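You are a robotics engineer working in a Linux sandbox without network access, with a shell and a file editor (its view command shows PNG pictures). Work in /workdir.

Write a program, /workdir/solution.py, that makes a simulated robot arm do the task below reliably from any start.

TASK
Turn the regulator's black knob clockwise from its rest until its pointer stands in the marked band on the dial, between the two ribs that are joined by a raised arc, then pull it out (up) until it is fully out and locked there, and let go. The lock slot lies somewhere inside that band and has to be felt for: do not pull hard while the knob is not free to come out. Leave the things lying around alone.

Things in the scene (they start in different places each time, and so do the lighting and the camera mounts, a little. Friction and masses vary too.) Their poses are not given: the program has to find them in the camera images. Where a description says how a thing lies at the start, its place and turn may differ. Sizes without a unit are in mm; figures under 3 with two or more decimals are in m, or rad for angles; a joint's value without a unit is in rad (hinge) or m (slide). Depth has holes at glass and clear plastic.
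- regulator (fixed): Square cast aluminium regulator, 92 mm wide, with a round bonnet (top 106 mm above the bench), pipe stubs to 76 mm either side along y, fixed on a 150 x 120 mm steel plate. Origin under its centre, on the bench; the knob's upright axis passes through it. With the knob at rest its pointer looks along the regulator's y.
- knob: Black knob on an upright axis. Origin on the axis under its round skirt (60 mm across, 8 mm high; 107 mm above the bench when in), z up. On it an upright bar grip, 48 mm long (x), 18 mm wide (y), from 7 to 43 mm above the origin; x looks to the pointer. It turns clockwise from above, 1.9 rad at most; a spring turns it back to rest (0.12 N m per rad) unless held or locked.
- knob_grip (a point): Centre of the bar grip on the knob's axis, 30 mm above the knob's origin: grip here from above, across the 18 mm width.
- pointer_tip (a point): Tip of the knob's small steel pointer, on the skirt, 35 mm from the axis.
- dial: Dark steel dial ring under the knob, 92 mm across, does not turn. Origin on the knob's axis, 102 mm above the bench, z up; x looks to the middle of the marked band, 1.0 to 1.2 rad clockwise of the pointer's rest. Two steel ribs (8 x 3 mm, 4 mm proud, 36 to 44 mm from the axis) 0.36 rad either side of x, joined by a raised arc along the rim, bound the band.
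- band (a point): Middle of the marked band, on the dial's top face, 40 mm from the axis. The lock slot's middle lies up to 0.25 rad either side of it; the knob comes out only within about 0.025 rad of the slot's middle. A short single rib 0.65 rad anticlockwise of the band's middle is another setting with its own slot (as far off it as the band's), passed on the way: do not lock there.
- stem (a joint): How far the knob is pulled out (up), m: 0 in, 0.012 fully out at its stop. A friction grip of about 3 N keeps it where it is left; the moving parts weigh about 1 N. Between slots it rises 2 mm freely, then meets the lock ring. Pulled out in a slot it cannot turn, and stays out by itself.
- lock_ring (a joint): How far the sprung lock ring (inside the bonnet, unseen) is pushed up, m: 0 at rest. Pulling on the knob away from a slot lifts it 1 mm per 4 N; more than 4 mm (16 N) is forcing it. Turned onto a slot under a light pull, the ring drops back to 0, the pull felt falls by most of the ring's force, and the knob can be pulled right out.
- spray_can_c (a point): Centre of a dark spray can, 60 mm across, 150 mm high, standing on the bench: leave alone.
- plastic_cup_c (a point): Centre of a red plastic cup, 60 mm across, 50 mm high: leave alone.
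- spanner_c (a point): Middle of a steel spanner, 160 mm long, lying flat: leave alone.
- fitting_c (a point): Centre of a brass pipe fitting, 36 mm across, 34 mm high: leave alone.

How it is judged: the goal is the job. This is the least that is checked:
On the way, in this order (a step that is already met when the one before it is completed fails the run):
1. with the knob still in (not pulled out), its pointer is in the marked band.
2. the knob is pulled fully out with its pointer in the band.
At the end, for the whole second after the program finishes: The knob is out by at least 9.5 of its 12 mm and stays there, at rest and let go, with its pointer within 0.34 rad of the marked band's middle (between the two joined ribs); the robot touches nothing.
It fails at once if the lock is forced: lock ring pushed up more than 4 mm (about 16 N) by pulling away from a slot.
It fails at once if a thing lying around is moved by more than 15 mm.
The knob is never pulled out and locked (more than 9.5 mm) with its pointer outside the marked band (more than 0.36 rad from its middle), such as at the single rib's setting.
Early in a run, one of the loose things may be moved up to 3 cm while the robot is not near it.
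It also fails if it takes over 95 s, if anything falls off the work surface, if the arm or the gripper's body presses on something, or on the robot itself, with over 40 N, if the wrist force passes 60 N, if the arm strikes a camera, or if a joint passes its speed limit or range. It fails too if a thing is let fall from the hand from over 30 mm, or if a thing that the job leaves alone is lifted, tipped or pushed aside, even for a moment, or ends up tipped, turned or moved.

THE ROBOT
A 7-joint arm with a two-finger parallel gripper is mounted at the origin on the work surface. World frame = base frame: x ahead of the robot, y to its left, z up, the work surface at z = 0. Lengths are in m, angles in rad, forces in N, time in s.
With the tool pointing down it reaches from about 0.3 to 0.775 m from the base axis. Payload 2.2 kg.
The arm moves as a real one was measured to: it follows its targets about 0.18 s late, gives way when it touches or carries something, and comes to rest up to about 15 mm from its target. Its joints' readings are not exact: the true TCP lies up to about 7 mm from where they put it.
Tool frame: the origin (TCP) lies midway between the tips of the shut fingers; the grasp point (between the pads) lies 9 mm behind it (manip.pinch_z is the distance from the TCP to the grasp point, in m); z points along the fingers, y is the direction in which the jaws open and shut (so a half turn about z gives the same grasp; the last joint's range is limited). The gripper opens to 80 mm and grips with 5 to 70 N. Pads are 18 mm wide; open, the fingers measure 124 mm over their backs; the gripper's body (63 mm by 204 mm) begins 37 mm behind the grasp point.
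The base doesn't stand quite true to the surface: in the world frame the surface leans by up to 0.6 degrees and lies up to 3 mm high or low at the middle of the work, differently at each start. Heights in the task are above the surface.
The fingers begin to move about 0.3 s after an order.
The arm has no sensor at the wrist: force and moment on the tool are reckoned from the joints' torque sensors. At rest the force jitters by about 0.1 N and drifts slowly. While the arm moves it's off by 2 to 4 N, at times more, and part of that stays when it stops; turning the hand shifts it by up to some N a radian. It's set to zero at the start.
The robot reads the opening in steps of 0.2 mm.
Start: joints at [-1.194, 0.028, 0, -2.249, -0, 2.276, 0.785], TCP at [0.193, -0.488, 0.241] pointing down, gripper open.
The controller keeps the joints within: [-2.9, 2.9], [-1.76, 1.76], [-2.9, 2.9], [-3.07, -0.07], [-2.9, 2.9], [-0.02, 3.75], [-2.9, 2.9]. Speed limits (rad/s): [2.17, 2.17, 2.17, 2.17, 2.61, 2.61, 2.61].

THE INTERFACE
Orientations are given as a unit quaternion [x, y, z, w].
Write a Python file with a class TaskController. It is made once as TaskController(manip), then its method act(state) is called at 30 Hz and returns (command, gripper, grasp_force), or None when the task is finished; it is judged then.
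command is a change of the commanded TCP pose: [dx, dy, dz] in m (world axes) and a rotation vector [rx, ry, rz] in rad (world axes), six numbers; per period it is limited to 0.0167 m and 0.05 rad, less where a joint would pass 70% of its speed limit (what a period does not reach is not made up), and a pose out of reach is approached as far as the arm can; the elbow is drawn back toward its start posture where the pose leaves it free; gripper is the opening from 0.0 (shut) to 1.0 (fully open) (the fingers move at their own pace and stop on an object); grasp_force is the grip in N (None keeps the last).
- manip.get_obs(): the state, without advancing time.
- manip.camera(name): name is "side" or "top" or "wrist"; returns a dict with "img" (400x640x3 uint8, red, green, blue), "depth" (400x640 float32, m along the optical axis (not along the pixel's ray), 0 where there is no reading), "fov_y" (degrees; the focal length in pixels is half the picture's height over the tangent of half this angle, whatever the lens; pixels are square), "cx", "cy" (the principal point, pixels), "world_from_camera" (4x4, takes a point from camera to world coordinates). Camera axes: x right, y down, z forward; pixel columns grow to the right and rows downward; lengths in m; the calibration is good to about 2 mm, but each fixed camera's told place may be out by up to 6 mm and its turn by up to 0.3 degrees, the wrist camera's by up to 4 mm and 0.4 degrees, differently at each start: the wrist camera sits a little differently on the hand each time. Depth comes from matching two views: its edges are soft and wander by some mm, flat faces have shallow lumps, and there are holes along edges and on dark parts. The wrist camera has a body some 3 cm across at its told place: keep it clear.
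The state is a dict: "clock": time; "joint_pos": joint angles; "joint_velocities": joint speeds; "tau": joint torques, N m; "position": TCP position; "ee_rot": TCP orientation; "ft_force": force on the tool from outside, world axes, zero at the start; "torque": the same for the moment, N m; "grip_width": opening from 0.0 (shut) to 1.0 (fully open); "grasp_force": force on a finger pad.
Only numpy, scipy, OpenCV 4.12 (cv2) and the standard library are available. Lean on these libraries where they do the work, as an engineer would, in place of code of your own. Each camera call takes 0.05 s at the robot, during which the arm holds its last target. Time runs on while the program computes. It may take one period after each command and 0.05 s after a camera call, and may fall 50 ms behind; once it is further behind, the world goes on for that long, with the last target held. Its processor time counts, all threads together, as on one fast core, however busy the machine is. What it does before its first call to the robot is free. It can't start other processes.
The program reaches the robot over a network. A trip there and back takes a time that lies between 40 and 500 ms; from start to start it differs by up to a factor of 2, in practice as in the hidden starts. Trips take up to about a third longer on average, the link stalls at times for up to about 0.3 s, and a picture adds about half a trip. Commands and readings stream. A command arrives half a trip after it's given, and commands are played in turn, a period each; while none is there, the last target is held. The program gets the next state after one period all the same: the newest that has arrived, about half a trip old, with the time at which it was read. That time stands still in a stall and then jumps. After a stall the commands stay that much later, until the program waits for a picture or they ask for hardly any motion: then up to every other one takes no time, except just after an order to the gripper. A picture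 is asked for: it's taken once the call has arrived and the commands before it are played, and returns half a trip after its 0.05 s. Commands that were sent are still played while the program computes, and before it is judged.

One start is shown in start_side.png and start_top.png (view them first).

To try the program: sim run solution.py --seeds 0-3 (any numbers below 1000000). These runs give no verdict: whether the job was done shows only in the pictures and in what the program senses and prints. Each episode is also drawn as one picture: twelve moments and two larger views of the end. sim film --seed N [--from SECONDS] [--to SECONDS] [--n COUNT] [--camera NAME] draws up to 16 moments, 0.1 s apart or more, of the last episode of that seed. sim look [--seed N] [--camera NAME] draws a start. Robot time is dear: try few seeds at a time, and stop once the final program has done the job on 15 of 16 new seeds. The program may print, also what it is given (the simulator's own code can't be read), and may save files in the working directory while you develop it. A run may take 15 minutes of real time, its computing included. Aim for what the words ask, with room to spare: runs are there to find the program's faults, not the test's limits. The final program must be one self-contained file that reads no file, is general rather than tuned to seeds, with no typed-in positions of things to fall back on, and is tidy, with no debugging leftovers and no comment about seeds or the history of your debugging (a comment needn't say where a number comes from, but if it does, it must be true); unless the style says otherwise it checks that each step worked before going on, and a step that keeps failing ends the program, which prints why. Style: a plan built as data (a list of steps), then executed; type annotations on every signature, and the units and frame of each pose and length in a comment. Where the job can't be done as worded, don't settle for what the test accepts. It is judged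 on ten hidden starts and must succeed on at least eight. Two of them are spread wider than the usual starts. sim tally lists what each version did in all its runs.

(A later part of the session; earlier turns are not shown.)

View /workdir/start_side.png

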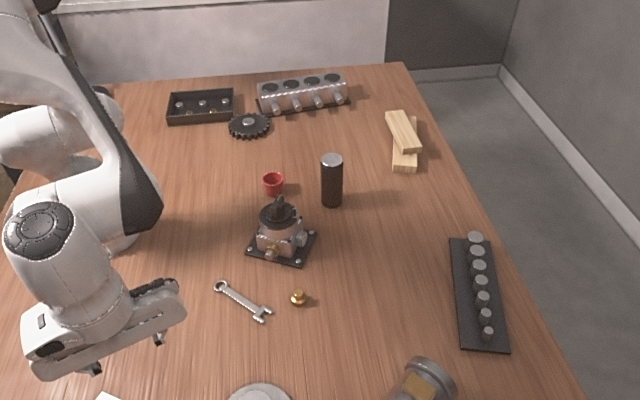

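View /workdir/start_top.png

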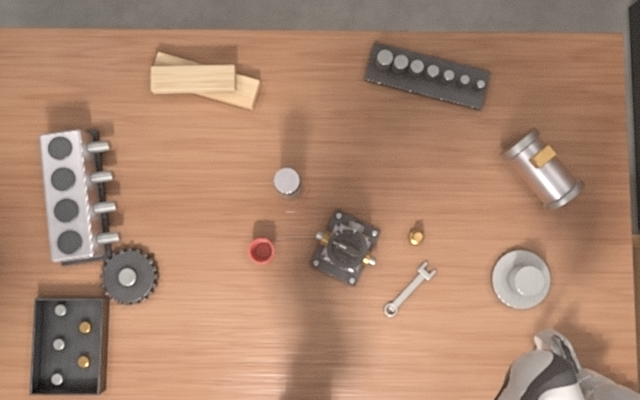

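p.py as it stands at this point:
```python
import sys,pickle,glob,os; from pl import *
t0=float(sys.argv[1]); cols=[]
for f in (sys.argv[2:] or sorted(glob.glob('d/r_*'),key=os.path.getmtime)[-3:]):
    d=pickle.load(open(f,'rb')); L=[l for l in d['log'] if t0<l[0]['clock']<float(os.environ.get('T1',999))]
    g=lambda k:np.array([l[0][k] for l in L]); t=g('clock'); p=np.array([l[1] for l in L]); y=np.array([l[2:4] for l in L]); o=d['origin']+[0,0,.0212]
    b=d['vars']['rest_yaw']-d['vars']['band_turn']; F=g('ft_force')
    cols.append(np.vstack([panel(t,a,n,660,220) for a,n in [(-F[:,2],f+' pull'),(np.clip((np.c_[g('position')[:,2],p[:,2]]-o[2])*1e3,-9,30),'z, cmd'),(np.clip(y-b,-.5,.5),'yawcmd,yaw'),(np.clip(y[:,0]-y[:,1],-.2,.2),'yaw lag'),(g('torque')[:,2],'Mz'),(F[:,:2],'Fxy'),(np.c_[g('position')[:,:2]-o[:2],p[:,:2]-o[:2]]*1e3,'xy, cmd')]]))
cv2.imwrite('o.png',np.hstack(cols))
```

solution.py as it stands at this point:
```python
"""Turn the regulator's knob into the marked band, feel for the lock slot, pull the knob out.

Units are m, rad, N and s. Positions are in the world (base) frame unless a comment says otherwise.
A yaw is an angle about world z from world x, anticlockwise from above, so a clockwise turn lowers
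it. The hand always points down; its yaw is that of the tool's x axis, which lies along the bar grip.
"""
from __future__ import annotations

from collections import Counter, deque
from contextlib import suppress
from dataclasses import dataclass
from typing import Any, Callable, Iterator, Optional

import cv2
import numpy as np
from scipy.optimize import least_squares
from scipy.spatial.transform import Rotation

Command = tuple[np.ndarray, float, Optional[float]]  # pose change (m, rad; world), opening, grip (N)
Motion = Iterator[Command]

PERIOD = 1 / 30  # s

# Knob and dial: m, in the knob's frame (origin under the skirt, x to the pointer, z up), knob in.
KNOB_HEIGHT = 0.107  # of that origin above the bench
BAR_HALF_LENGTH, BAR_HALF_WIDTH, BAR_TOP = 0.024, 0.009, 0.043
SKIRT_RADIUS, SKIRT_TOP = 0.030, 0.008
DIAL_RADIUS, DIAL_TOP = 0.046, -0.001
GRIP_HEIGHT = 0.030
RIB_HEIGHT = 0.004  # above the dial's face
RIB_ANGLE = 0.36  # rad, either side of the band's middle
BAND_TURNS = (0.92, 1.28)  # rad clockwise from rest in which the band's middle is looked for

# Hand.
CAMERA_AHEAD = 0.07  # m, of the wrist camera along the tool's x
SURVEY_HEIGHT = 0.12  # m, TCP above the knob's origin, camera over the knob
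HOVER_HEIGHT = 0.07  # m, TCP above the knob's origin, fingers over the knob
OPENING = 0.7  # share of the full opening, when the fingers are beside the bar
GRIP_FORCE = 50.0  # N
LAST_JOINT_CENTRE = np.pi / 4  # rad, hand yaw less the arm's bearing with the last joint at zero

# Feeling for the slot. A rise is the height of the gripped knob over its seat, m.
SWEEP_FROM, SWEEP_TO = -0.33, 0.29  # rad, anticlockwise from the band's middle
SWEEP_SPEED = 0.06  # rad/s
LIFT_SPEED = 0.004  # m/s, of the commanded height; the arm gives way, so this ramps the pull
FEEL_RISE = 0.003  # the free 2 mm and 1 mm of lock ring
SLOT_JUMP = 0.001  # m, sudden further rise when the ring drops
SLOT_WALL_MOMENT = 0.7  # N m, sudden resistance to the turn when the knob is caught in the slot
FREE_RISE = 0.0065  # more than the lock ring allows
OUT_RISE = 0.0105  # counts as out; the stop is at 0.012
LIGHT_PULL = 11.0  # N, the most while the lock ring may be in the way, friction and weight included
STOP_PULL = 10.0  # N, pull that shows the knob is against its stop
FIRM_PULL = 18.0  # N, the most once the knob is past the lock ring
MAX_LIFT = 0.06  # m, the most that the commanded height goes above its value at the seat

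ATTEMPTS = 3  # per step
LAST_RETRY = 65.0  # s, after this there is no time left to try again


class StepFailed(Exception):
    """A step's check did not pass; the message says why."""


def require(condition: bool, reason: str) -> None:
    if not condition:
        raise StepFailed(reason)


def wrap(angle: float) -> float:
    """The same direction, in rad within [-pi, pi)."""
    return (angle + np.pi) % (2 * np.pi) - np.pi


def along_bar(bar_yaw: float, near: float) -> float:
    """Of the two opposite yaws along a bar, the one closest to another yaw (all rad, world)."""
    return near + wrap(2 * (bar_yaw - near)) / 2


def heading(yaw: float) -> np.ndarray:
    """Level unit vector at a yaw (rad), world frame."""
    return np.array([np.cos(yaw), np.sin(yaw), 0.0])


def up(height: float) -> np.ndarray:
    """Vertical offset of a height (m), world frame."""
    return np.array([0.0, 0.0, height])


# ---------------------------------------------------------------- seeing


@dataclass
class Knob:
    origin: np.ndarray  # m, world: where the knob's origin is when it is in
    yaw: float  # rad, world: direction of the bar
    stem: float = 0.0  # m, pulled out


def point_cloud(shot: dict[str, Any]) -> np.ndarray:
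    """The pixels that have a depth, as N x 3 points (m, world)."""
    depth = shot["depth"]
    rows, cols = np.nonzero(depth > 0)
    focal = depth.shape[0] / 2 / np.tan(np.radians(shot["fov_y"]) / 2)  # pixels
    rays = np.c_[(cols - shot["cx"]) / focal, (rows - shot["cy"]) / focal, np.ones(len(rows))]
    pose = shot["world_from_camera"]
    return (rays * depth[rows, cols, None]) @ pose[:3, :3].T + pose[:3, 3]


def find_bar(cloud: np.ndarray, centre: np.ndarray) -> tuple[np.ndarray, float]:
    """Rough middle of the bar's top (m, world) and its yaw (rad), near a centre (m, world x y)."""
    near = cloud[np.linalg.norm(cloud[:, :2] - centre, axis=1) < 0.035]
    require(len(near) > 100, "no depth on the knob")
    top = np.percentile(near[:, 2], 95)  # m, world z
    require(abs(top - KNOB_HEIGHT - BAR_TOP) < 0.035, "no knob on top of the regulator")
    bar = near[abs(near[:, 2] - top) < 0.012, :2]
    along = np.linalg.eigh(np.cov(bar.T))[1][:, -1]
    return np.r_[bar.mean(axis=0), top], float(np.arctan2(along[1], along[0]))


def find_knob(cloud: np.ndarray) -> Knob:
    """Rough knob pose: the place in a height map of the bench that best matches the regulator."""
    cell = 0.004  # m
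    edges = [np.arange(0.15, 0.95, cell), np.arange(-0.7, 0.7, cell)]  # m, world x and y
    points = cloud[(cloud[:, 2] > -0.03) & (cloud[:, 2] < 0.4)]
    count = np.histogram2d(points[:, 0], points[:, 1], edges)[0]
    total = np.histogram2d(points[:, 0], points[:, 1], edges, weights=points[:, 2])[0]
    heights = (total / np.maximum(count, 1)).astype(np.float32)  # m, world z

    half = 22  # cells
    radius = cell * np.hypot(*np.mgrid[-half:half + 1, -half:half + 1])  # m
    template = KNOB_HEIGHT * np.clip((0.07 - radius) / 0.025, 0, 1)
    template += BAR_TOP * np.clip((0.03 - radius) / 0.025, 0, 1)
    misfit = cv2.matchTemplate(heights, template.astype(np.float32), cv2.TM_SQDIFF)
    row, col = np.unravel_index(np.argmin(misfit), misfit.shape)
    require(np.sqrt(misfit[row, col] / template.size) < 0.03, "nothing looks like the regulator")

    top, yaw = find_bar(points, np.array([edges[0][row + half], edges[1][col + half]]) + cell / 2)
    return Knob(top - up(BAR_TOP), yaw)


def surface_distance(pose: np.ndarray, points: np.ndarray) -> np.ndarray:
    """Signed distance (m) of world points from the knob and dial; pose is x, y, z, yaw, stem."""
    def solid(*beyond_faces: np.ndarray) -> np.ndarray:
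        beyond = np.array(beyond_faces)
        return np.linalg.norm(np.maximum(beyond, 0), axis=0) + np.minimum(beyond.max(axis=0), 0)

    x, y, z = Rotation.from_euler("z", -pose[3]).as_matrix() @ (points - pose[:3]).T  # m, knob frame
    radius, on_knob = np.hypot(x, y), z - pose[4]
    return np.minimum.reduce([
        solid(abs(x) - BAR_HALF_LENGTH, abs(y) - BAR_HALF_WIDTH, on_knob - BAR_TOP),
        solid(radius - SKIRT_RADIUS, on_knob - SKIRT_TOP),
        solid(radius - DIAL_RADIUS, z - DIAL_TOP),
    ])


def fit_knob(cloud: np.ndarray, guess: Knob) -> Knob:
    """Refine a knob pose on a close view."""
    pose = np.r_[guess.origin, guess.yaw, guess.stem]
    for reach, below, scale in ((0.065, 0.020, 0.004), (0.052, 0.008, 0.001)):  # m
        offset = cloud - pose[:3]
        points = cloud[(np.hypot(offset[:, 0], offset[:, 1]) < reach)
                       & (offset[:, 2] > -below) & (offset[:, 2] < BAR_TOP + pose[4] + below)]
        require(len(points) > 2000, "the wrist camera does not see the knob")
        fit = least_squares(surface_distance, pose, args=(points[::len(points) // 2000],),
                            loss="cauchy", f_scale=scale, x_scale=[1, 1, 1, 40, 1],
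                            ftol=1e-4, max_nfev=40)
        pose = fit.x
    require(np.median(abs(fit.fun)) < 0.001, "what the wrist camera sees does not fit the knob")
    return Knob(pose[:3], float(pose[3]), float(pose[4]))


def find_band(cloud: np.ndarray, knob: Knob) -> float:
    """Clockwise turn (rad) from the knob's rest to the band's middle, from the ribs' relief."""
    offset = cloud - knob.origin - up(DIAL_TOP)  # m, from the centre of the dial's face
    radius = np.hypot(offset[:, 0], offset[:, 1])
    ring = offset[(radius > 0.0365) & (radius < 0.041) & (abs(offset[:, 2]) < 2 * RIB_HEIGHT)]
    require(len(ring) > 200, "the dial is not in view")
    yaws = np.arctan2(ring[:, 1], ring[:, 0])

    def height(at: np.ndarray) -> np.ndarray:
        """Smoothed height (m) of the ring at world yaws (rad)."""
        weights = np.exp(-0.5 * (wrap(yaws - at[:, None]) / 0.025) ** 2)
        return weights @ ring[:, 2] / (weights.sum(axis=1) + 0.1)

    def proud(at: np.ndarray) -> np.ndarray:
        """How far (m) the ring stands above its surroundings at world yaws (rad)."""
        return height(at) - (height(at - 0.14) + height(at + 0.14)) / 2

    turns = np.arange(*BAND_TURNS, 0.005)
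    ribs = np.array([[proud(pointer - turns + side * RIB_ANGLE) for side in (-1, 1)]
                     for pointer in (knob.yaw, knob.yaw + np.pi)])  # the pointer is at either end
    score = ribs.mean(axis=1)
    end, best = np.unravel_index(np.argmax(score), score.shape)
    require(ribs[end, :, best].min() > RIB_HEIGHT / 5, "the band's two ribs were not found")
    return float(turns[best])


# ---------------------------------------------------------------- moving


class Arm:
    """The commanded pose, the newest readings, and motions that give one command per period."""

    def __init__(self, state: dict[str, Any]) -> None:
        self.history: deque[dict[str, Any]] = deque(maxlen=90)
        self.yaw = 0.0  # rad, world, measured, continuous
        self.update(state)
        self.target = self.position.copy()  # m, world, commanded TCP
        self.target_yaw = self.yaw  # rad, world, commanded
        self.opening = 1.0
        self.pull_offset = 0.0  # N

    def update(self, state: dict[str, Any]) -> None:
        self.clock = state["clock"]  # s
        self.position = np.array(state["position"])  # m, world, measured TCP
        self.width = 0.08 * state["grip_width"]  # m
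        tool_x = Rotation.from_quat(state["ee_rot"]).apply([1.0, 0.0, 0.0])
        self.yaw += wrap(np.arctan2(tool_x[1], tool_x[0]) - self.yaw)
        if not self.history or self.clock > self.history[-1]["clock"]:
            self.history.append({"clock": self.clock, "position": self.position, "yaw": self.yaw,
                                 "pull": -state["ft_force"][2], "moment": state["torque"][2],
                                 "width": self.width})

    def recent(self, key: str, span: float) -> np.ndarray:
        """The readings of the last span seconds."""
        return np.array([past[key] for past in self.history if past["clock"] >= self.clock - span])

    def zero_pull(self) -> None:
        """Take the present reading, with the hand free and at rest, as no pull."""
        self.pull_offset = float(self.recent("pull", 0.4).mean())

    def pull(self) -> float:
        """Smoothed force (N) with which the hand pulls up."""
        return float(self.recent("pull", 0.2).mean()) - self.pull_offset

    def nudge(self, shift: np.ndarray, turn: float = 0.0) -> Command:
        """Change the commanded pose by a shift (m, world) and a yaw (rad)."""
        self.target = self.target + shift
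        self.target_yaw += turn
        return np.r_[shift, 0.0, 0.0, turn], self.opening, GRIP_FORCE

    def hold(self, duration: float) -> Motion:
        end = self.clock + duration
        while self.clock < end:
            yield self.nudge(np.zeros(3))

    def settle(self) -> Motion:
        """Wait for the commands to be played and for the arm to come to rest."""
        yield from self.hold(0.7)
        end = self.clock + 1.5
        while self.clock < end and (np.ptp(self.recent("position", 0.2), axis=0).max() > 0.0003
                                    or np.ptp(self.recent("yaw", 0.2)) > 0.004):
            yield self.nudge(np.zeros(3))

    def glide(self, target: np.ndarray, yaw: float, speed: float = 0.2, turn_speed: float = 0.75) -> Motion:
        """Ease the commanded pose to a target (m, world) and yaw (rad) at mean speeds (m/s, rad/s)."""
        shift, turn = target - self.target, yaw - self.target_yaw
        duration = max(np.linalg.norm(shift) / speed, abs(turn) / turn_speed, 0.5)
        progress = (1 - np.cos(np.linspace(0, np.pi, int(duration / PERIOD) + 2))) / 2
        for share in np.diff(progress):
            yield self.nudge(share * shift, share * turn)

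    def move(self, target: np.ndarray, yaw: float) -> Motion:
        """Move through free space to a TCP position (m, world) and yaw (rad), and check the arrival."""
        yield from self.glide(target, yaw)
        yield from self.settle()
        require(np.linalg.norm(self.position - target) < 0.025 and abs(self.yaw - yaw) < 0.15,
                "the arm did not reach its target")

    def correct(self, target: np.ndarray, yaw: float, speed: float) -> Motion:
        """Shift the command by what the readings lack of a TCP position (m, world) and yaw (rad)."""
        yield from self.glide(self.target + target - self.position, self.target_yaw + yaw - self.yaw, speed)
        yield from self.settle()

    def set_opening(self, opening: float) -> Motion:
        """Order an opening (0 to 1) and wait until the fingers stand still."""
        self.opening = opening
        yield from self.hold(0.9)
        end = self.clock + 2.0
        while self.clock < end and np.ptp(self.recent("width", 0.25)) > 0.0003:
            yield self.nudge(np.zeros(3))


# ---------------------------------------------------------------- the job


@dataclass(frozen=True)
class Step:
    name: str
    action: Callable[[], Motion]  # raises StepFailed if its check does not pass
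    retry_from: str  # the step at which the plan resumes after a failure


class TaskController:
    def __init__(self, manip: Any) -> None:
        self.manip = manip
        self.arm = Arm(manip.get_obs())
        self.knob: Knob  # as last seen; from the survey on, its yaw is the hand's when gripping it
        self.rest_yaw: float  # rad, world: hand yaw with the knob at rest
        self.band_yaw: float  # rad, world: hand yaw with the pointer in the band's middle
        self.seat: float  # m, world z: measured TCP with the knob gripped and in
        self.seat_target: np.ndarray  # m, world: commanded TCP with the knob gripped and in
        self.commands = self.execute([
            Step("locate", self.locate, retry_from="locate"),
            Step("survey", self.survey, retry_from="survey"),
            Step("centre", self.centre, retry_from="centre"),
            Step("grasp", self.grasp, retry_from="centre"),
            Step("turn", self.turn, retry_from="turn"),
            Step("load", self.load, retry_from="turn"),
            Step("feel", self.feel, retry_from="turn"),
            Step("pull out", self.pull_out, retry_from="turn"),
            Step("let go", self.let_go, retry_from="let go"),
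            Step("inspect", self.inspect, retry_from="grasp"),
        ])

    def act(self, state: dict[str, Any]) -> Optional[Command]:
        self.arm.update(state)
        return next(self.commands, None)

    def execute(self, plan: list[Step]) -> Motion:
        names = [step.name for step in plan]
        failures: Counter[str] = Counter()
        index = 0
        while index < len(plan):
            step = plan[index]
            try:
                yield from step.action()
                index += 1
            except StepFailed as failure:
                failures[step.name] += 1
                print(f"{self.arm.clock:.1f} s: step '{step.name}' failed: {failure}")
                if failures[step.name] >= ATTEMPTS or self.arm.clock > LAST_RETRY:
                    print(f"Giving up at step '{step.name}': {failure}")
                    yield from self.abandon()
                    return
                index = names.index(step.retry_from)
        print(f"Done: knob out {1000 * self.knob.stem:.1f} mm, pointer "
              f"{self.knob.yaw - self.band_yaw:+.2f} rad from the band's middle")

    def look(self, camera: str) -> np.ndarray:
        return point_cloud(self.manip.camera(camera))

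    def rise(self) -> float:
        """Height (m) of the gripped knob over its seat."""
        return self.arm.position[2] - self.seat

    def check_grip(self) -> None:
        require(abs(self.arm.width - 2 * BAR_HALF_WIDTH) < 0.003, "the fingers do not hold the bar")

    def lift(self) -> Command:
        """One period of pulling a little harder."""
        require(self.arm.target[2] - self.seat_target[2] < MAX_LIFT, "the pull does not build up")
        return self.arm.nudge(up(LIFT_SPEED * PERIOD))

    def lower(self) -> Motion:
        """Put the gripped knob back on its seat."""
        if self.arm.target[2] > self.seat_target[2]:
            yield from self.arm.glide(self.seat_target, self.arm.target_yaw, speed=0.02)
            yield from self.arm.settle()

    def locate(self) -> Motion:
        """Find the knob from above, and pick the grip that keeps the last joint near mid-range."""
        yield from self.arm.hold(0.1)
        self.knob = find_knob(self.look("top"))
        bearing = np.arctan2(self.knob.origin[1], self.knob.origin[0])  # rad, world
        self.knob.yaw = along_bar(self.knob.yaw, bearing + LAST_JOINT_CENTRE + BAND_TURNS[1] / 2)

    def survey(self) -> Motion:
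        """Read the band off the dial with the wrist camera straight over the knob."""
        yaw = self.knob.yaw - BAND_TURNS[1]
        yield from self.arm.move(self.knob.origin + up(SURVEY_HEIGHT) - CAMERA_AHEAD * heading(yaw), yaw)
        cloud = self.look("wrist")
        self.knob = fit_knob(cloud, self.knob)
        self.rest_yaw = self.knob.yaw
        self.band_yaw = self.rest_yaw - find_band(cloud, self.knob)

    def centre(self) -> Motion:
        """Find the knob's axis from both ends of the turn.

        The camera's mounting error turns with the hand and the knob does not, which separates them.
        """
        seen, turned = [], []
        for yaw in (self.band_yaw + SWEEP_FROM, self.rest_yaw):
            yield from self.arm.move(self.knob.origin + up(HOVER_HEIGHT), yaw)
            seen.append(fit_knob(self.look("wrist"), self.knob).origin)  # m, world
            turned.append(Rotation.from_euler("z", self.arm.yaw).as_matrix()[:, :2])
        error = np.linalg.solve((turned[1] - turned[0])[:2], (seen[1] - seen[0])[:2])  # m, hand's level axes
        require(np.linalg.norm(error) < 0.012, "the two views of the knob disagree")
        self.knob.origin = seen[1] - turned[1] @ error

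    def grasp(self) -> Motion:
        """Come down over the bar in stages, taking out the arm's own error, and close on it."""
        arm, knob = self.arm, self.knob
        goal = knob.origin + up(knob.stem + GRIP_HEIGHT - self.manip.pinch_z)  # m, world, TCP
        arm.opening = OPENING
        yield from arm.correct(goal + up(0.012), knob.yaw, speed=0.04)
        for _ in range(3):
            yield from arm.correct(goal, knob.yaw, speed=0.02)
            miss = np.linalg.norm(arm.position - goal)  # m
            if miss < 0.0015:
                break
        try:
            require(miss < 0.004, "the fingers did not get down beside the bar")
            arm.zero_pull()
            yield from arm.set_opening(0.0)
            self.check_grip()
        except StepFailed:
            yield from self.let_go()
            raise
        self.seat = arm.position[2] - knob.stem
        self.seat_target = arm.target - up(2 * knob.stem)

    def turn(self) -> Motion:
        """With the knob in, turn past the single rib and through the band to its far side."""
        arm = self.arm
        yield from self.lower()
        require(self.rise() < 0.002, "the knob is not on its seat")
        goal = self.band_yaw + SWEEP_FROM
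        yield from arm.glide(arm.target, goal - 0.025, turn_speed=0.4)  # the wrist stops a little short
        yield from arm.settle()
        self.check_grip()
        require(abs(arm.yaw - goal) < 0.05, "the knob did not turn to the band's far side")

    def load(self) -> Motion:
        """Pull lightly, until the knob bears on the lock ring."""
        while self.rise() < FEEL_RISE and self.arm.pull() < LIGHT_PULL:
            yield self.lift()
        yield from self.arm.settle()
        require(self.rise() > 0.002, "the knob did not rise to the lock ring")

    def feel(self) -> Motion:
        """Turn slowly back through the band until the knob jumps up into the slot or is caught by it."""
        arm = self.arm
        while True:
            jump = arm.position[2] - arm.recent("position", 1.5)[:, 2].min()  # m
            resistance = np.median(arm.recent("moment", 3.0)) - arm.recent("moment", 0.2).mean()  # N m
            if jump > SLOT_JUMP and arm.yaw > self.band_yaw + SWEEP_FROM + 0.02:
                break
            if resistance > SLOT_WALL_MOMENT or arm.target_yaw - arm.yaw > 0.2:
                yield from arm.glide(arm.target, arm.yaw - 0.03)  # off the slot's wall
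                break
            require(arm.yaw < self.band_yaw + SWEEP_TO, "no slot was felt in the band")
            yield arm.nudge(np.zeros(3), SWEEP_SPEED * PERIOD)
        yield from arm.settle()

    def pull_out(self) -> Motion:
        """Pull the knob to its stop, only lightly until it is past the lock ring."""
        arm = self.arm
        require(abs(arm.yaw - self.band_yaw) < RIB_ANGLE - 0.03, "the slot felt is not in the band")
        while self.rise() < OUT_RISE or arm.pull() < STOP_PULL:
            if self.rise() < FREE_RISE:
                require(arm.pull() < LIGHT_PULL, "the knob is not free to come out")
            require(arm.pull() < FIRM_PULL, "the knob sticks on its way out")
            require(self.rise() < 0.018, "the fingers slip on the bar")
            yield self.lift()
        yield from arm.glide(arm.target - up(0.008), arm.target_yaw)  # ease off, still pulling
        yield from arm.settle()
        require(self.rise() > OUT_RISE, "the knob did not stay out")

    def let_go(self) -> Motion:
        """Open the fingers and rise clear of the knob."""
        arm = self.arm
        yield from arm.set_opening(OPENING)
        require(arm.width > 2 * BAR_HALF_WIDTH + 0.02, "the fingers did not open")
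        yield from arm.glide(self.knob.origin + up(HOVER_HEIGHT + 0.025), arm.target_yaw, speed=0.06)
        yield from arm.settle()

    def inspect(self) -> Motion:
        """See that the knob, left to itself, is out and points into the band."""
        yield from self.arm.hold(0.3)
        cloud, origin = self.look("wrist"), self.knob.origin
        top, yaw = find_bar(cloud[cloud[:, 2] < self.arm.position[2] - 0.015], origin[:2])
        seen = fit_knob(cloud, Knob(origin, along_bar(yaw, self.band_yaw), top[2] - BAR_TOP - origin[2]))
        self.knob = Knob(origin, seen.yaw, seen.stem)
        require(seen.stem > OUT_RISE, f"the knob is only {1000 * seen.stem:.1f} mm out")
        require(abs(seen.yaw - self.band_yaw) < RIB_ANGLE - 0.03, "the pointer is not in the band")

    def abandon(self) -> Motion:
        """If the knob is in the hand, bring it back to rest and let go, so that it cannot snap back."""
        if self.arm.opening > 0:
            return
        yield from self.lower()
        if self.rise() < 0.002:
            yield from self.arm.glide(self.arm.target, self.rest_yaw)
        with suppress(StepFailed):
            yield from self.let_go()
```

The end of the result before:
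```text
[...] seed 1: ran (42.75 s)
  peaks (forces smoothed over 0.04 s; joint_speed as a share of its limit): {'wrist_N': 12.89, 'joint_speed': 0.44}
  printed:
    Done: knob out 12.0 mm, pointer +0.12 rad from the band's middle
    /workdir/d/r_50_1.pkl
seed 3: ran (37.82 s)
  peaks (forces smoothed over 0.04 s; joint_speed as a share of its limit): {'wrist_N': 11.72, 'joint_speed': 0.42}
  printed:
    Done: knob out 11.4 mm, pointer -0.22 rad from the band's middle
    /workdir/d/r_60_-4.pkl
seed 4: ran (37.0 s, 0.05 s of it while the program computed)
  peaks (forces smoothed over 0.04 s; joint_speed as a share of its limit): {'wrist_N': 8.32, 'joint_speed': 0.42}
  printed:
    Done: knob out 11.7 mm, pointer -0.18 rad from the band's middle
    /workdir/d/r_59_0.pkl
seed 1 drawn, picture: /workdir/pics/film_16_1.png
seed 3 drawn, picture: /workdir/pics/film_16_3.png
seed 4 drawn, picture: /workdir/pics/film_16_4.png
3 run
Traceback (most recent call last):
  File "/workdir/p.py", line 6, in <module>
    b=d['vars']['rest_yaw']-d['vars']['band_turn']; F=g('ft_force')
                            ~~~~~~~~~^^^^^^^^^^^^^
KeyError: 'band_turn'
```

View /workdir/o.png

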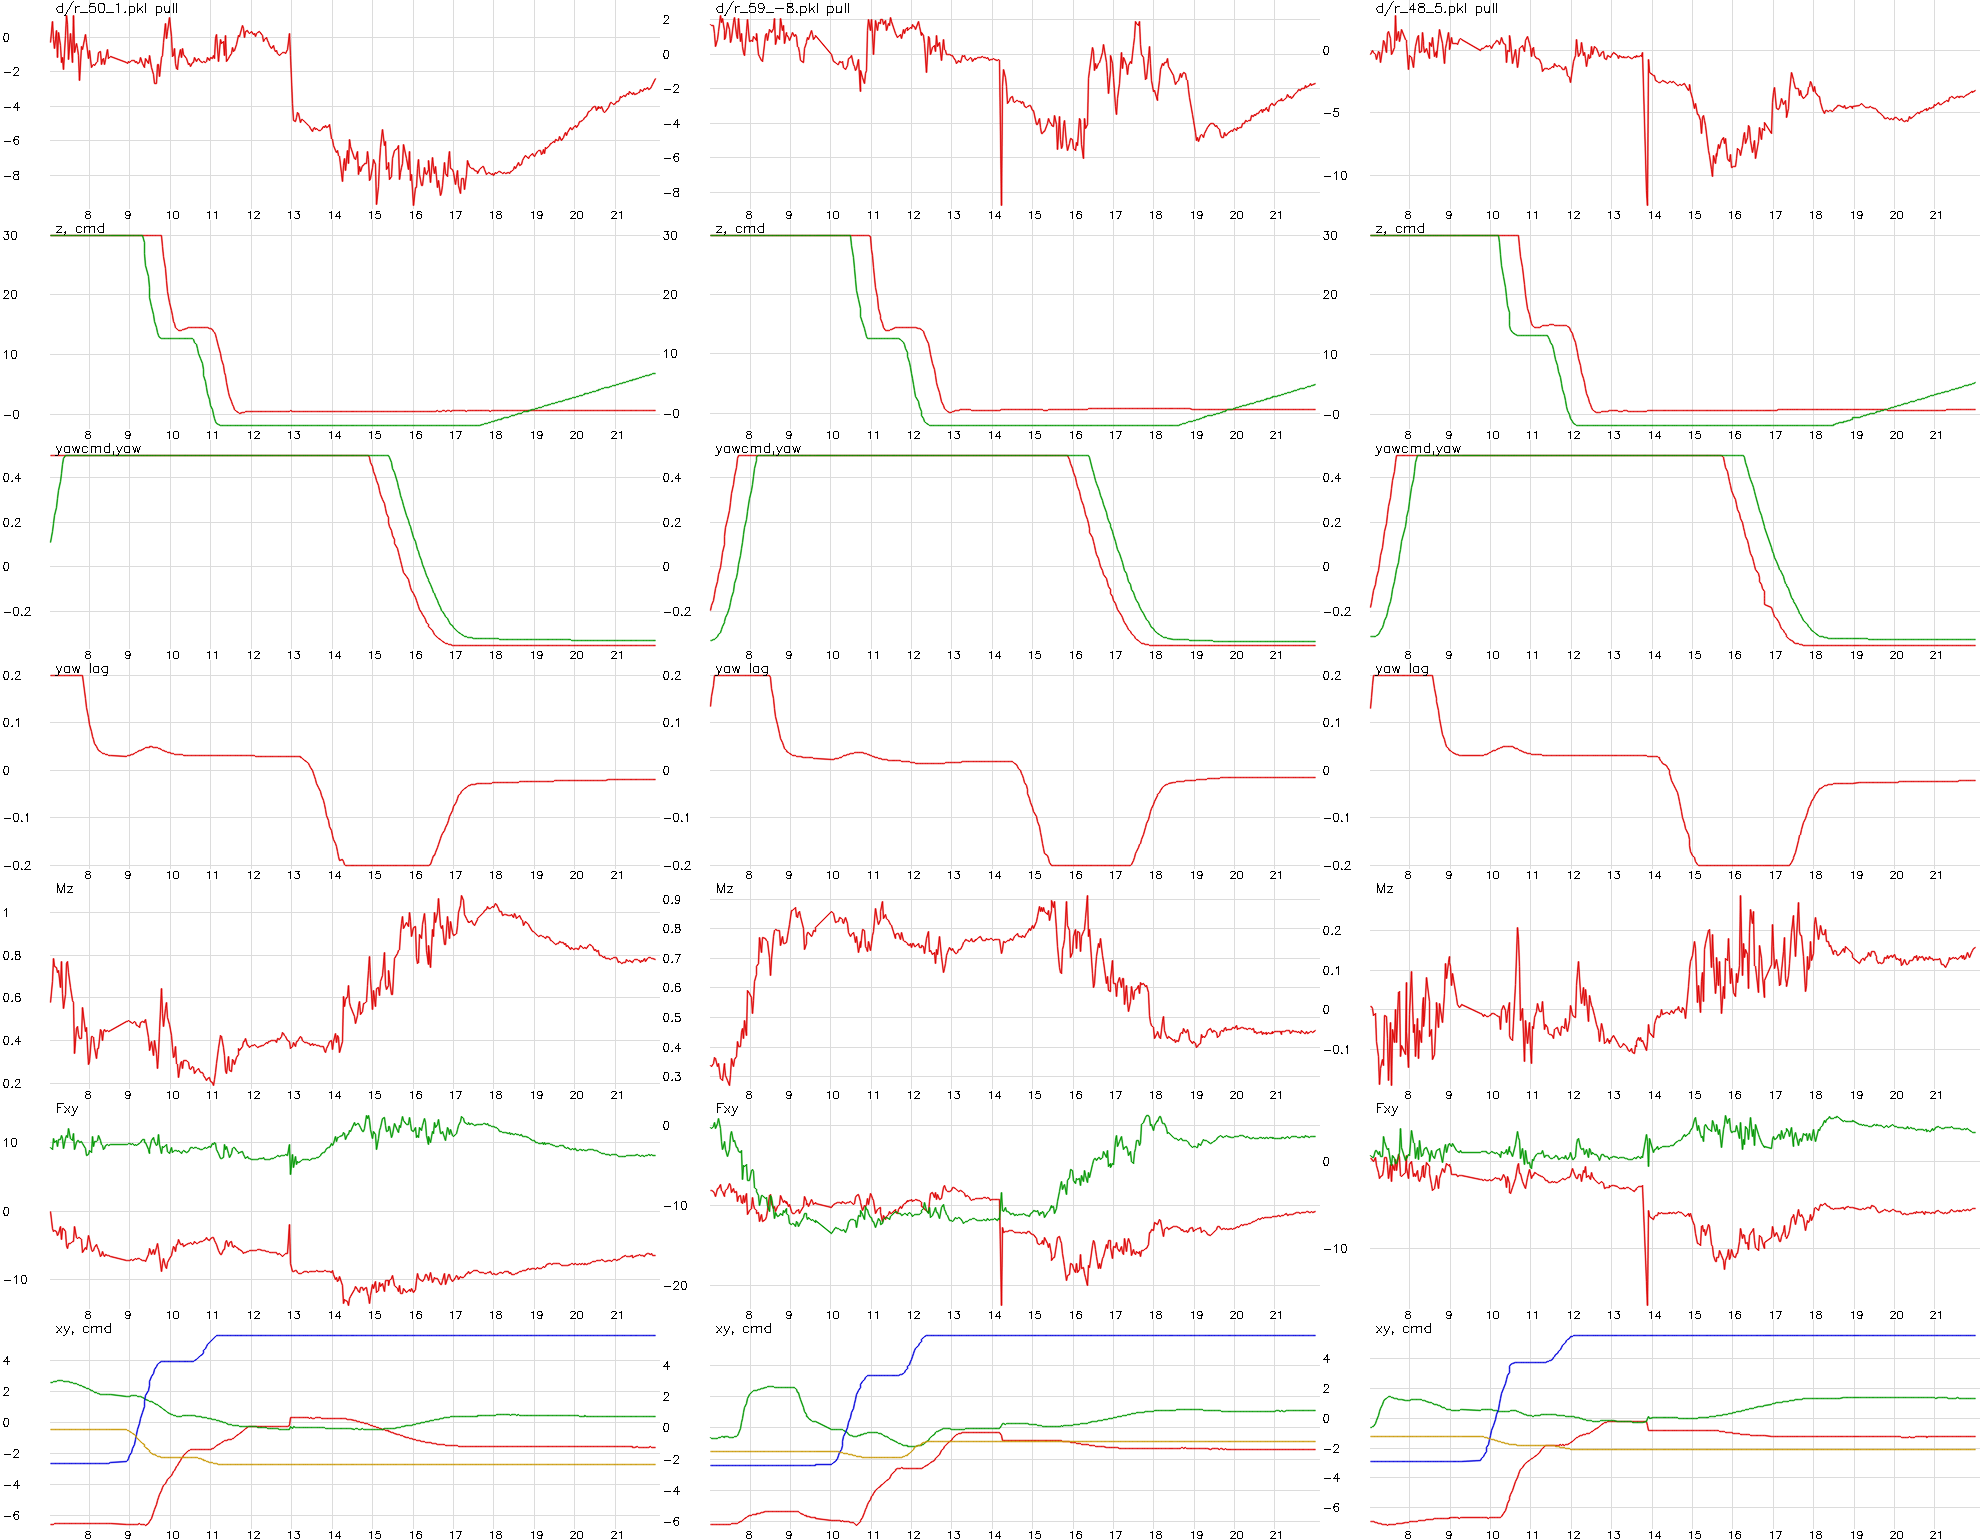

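```bash
cd /workdir; sed -i "s/d\['vars'\]\['rest_yaw'\]-d\['vars'\]\['band_turn'\]/d['vars']['band_yaw']/; s/,-9,30)/,-4,18)/" p.py; python3 p.py 12
```

View /workdir/o.png

View /workdir/pics/film_16_3.png

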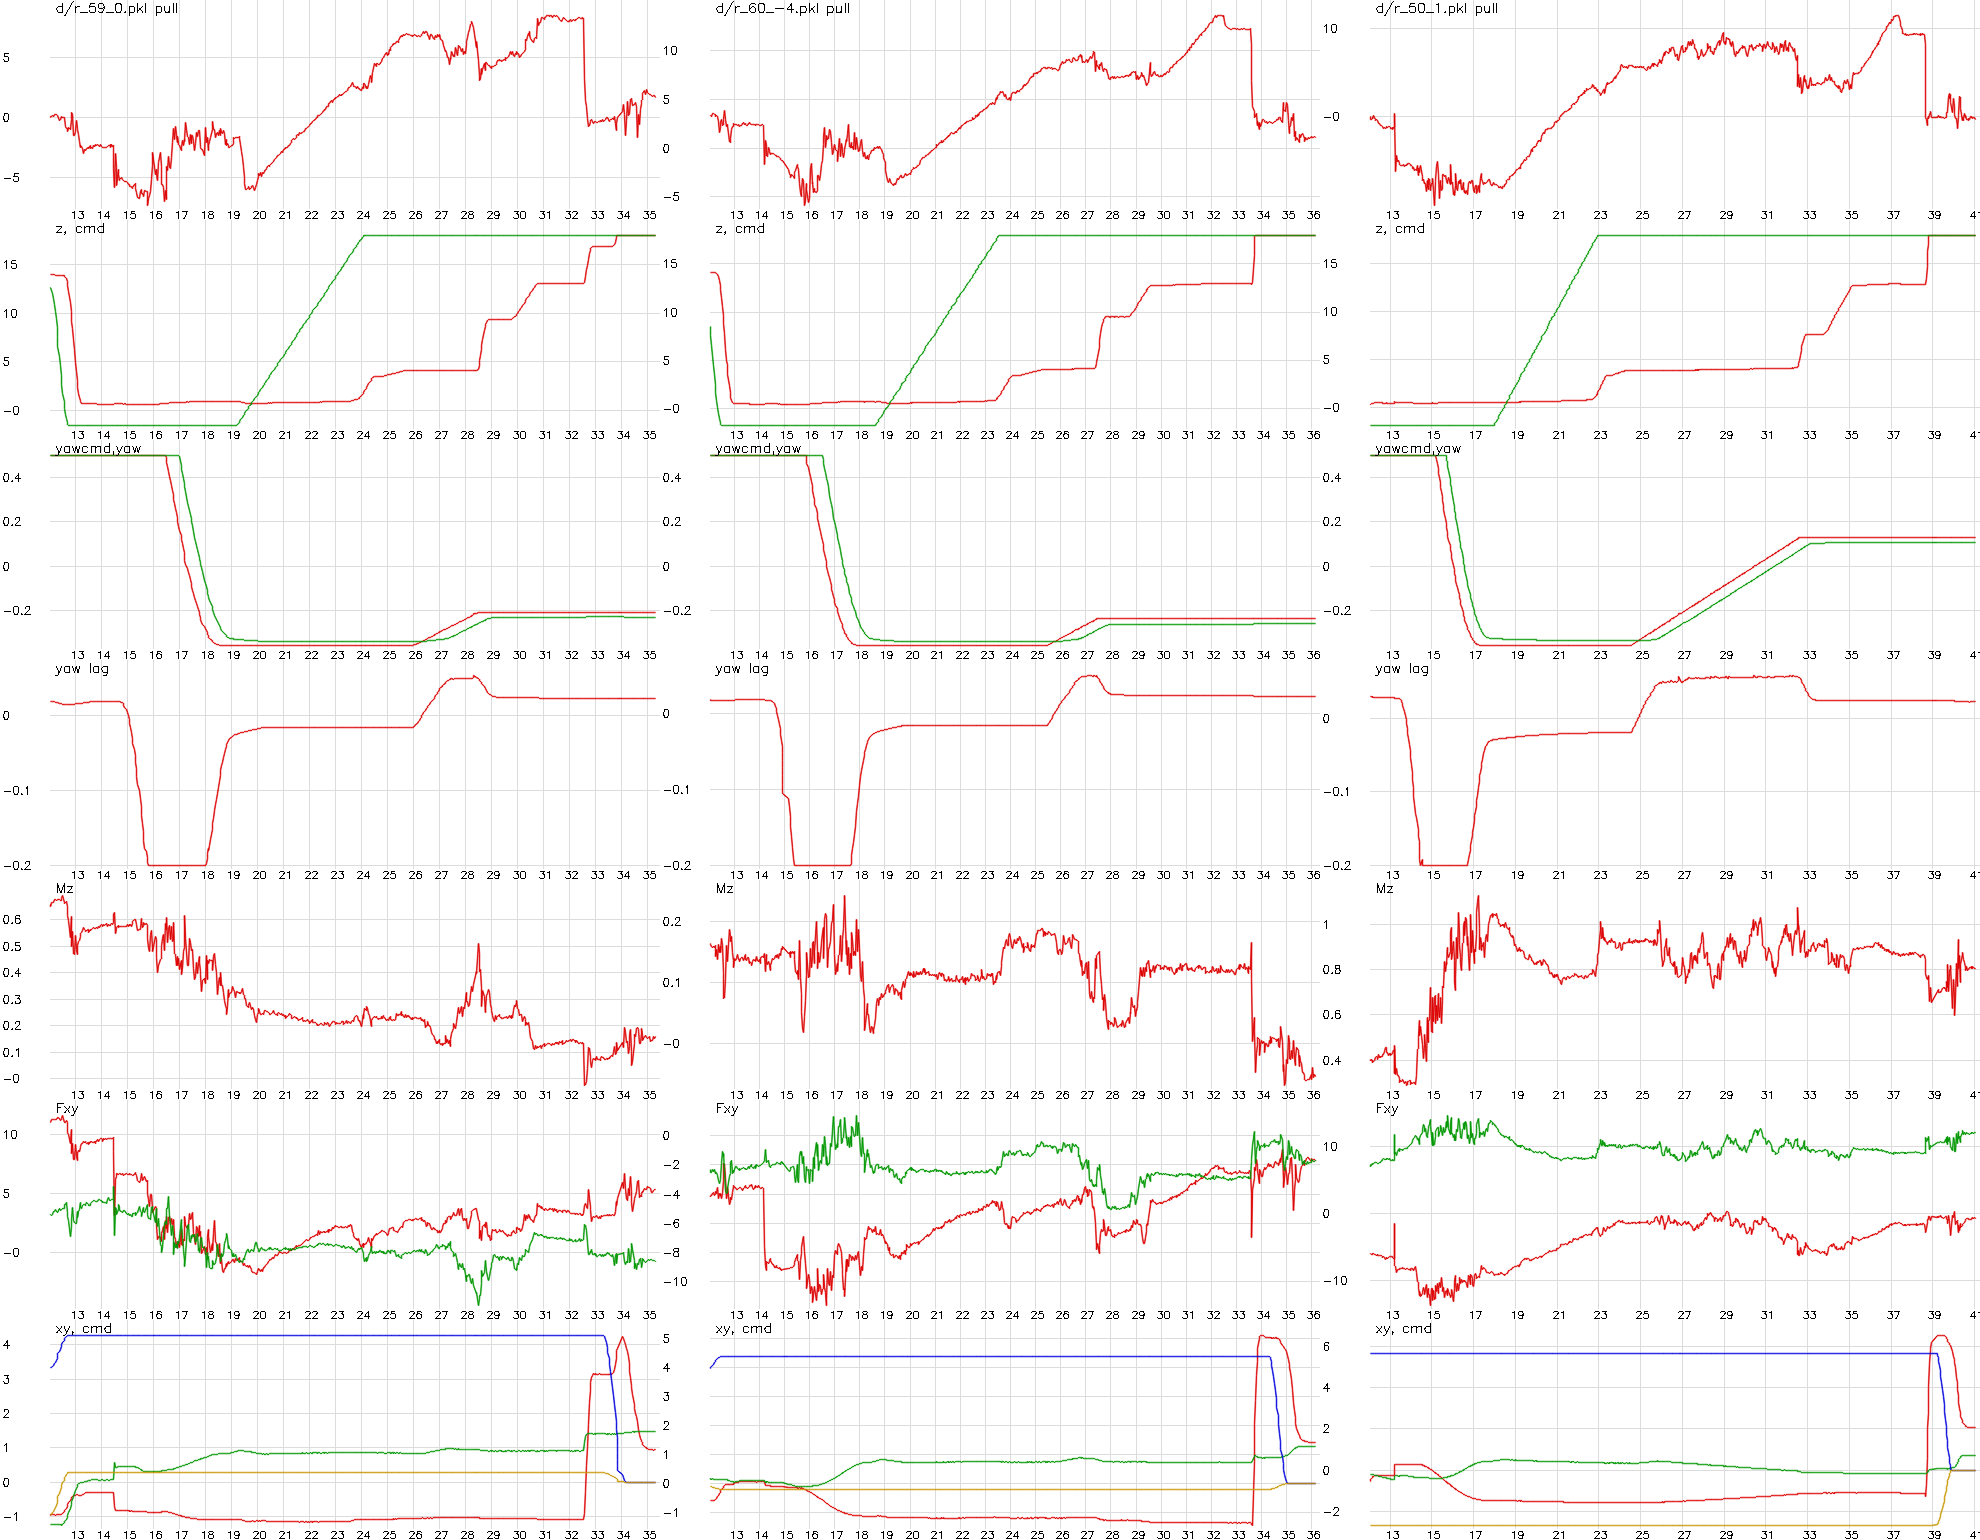

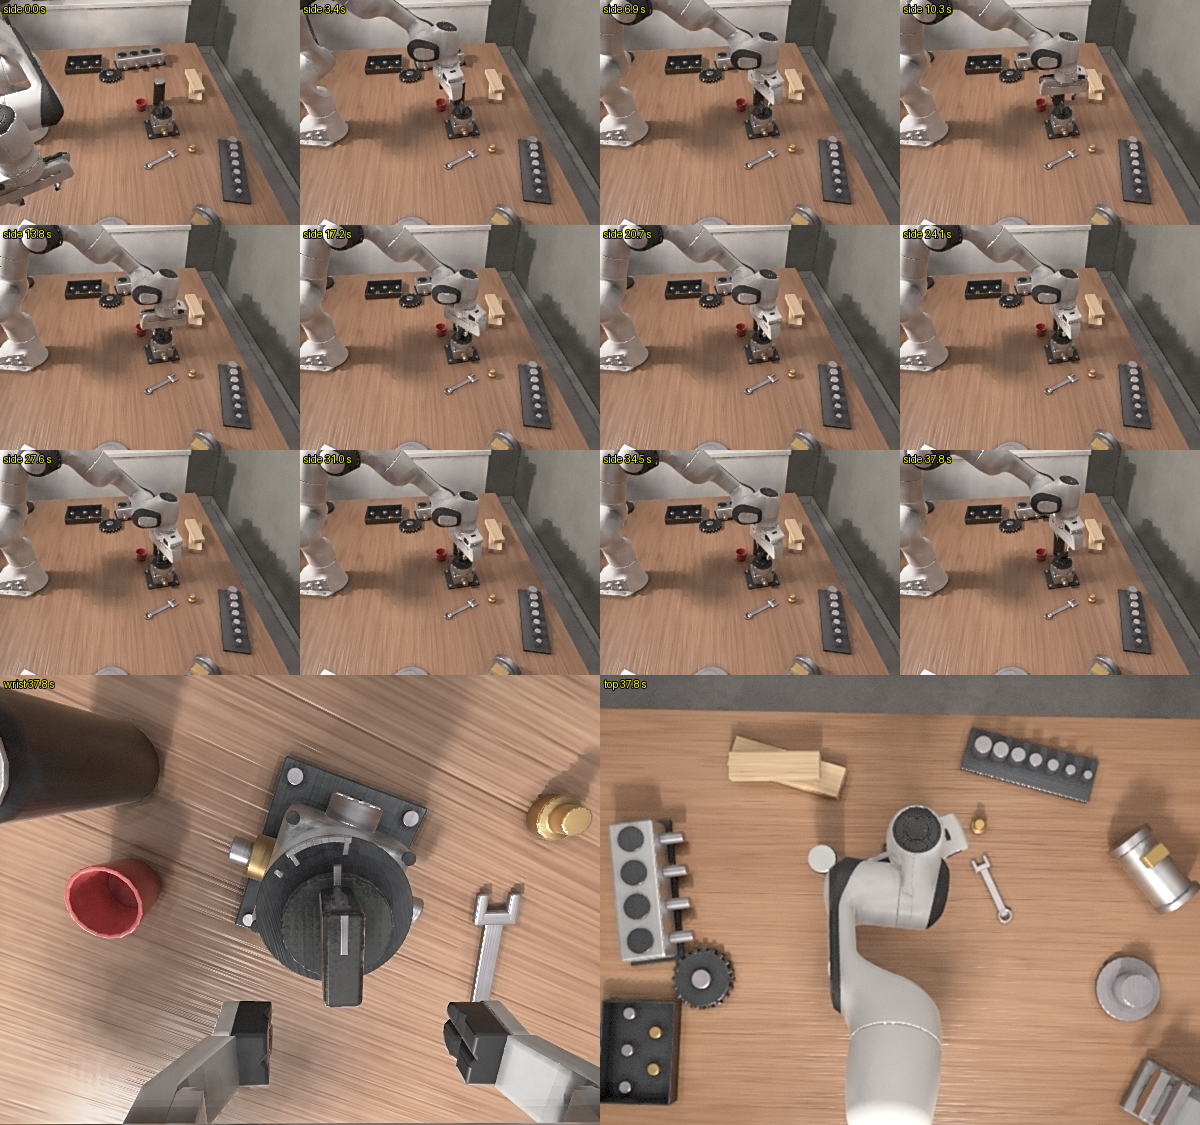

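```bash
cd /workdir; python3 - <<'E'
s=open('solution.py').read()
def rep(a,b):
    global s
    assert s.count(a)==1,a
    s=s.replace(a,b)
rep("LIGHT_PULL = 11.0","LIGHT_PULL = 12.0")
rep("MAX_LIFT = 0.06 ","MAX_LIFT = 0.07 ")
rep("FIRM_PULL = 18.0  # N, the most once the knob is past the lock ring\n","FIRM_PULL = 18.0  # N, the most once the knob is past the lock ring\nRELEASE_PULL = 5.0  # N, left on when the fingers open\n")
rep('''        if self.arm.target[2] > self.seat_target[2]:
            yield from self.arm.glide(self.seat_target, self.arm.target_yaw, speed=0.02)
            yield from self.arm.settle()
''','''        arm = self.arm
        if self.rise() < 0.001 and arm.target[2] < self.seat_target[2] + 0.001:
            return
        yield from arm.glide(self.seat_target, arm.target_yaw, speed=0.02)
        yield from arm.settle()
        while self.rise() > 0.001 and arm.pull() > -LIGHT_PULL and arm.target[2] > self.seat - 0.025:
            yield arm.nudge(up(-LIFT_SPEED * PERIOD))
''')
rep("up(2 * knob.stem)","up(knob.stem)")
rep('''        while True:
            jump = arm.position[2] - arm.recent("position", 1.5)[:, 2].min()  # m
''','''        start = arm.clock  # s
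        while True:
            jump = arm.position[2] - arm.recent("position", min(1.5, arm.clock - start))[:, 2].min()  # m
''')
rep("if jump > SLOT_JUMP and arm.yaw > self.band_yaw + SWEEP_FROM + 0.02:","if jump > SLOT_JUMP:")
rep('''        yield from arm.glide(arm.target - up(0.008), arm.target_yaw)  # ease off, still pulling
        yield from arm.settle()
        require(self.rise() > OUT_RISE, "the knob did not stay out")
''','''        yield from arm.settle()

    def ease_off(self) -> Motion:
        """Take most of the strain out of the arm, so that it does not spring away on letting go."""
        arm = self.arm
        yield from arm.glide(np.r_[arm.position[:2], arm.target[2] - 0.008], arm.target_yaw, speed=0.015)
        while arm.pull() > RELEASE_PULL and arm.target[2] > arm.position[2] + 0.004:
            yield arm.nudge(up(-1.5 * LIFT_SPEED * PERIOD))
        yield from arm.settle()
        require(self.rise() > OUT_RISE, "the knob did not stay out")
''')
rep('''            Step("let go",''','''            Step("ease off", self.ease_off, retry_from="pull out"),
            Step("let go",''')
open('solution.py','w').write(s)
E
cat > inj.py <<'E'

_B2=TaskController
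class TaskController(_B2):
    nf=0; ni=0
    def feel(s):
        s.nf+=1
        if s.nf==1: return
        yield from super().feel()
    def inspect(s):
        for i in range(3):
            yield from super().inspect(); print(s.arm.clock,s.knob.stem)
            if s.nf>1 and s.arm.clock>62: break
            if s.ni==0: s.ni=1; raise StepFailed('injected')
E
cat solution.py tail.py inj.py > dev.py; sim run dev.py --seeds 3; cp d/r_60_-4.pkl d/inj.pkl
cat > inj2.py <<'E'

_B2=TaskController
class TaskController(_B2):
    def inspect(s):
        for i in range(4):
            yield from super().inspect(); print(s.arm.clock,s.knob.stem); yield from s.arm.hold(1.5)
E
cat solution.py tail.py inj2.py > dev.py; sim run dev.py --seeds 5; python3 p.py 12 d/inj.pkl $(ls -t d/r_*|head -1)
```

View /workdir/o.png

```text
seed 3: ran (85.94 s, 0.07 s of it while the program computed)
  peaks (forces smoothed over 0.04 s; joint_speed as a share of its limit): {'wrist_N': 12.66, 'joint_speed': 0.42}
  printed:
    25.5 s: step 'pull out' failed: the slot felt is not in the band
    51.475 0.011507670684952804
    51.5 s: step 'inspect' failed: injected
    84.1333 0.011418826244046372
    Done: knob out 11.4 mm, pointer -0.20 rad from the band's middle
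    /workdir/d/r_60_-4.pkl
seed 3 drawn, picture: /workdir/pics/film_17_3.png
1 run
seed 5: ran (58.32 s, 0.05 s of it while the program computed)
  peaks (forces smoothed over 0.04 s; joint_speed as a share of its limit): {'wrist_N': 12.39, 'joint_speed': 0.42}
  printed:
    49.725 0.011748610651157954
    51.575 0.011830831065221805
    53.4167 0.011639739589731682
    55.2333 0.011693677817198815
    Done: knob out 11.7 mm, pointer +0.15 rad from the band's middle
    /workdir/d/r_62_15.pkl
seed 5 drawn, picture: /workdir/pics/film_18_5.png
1 run
```

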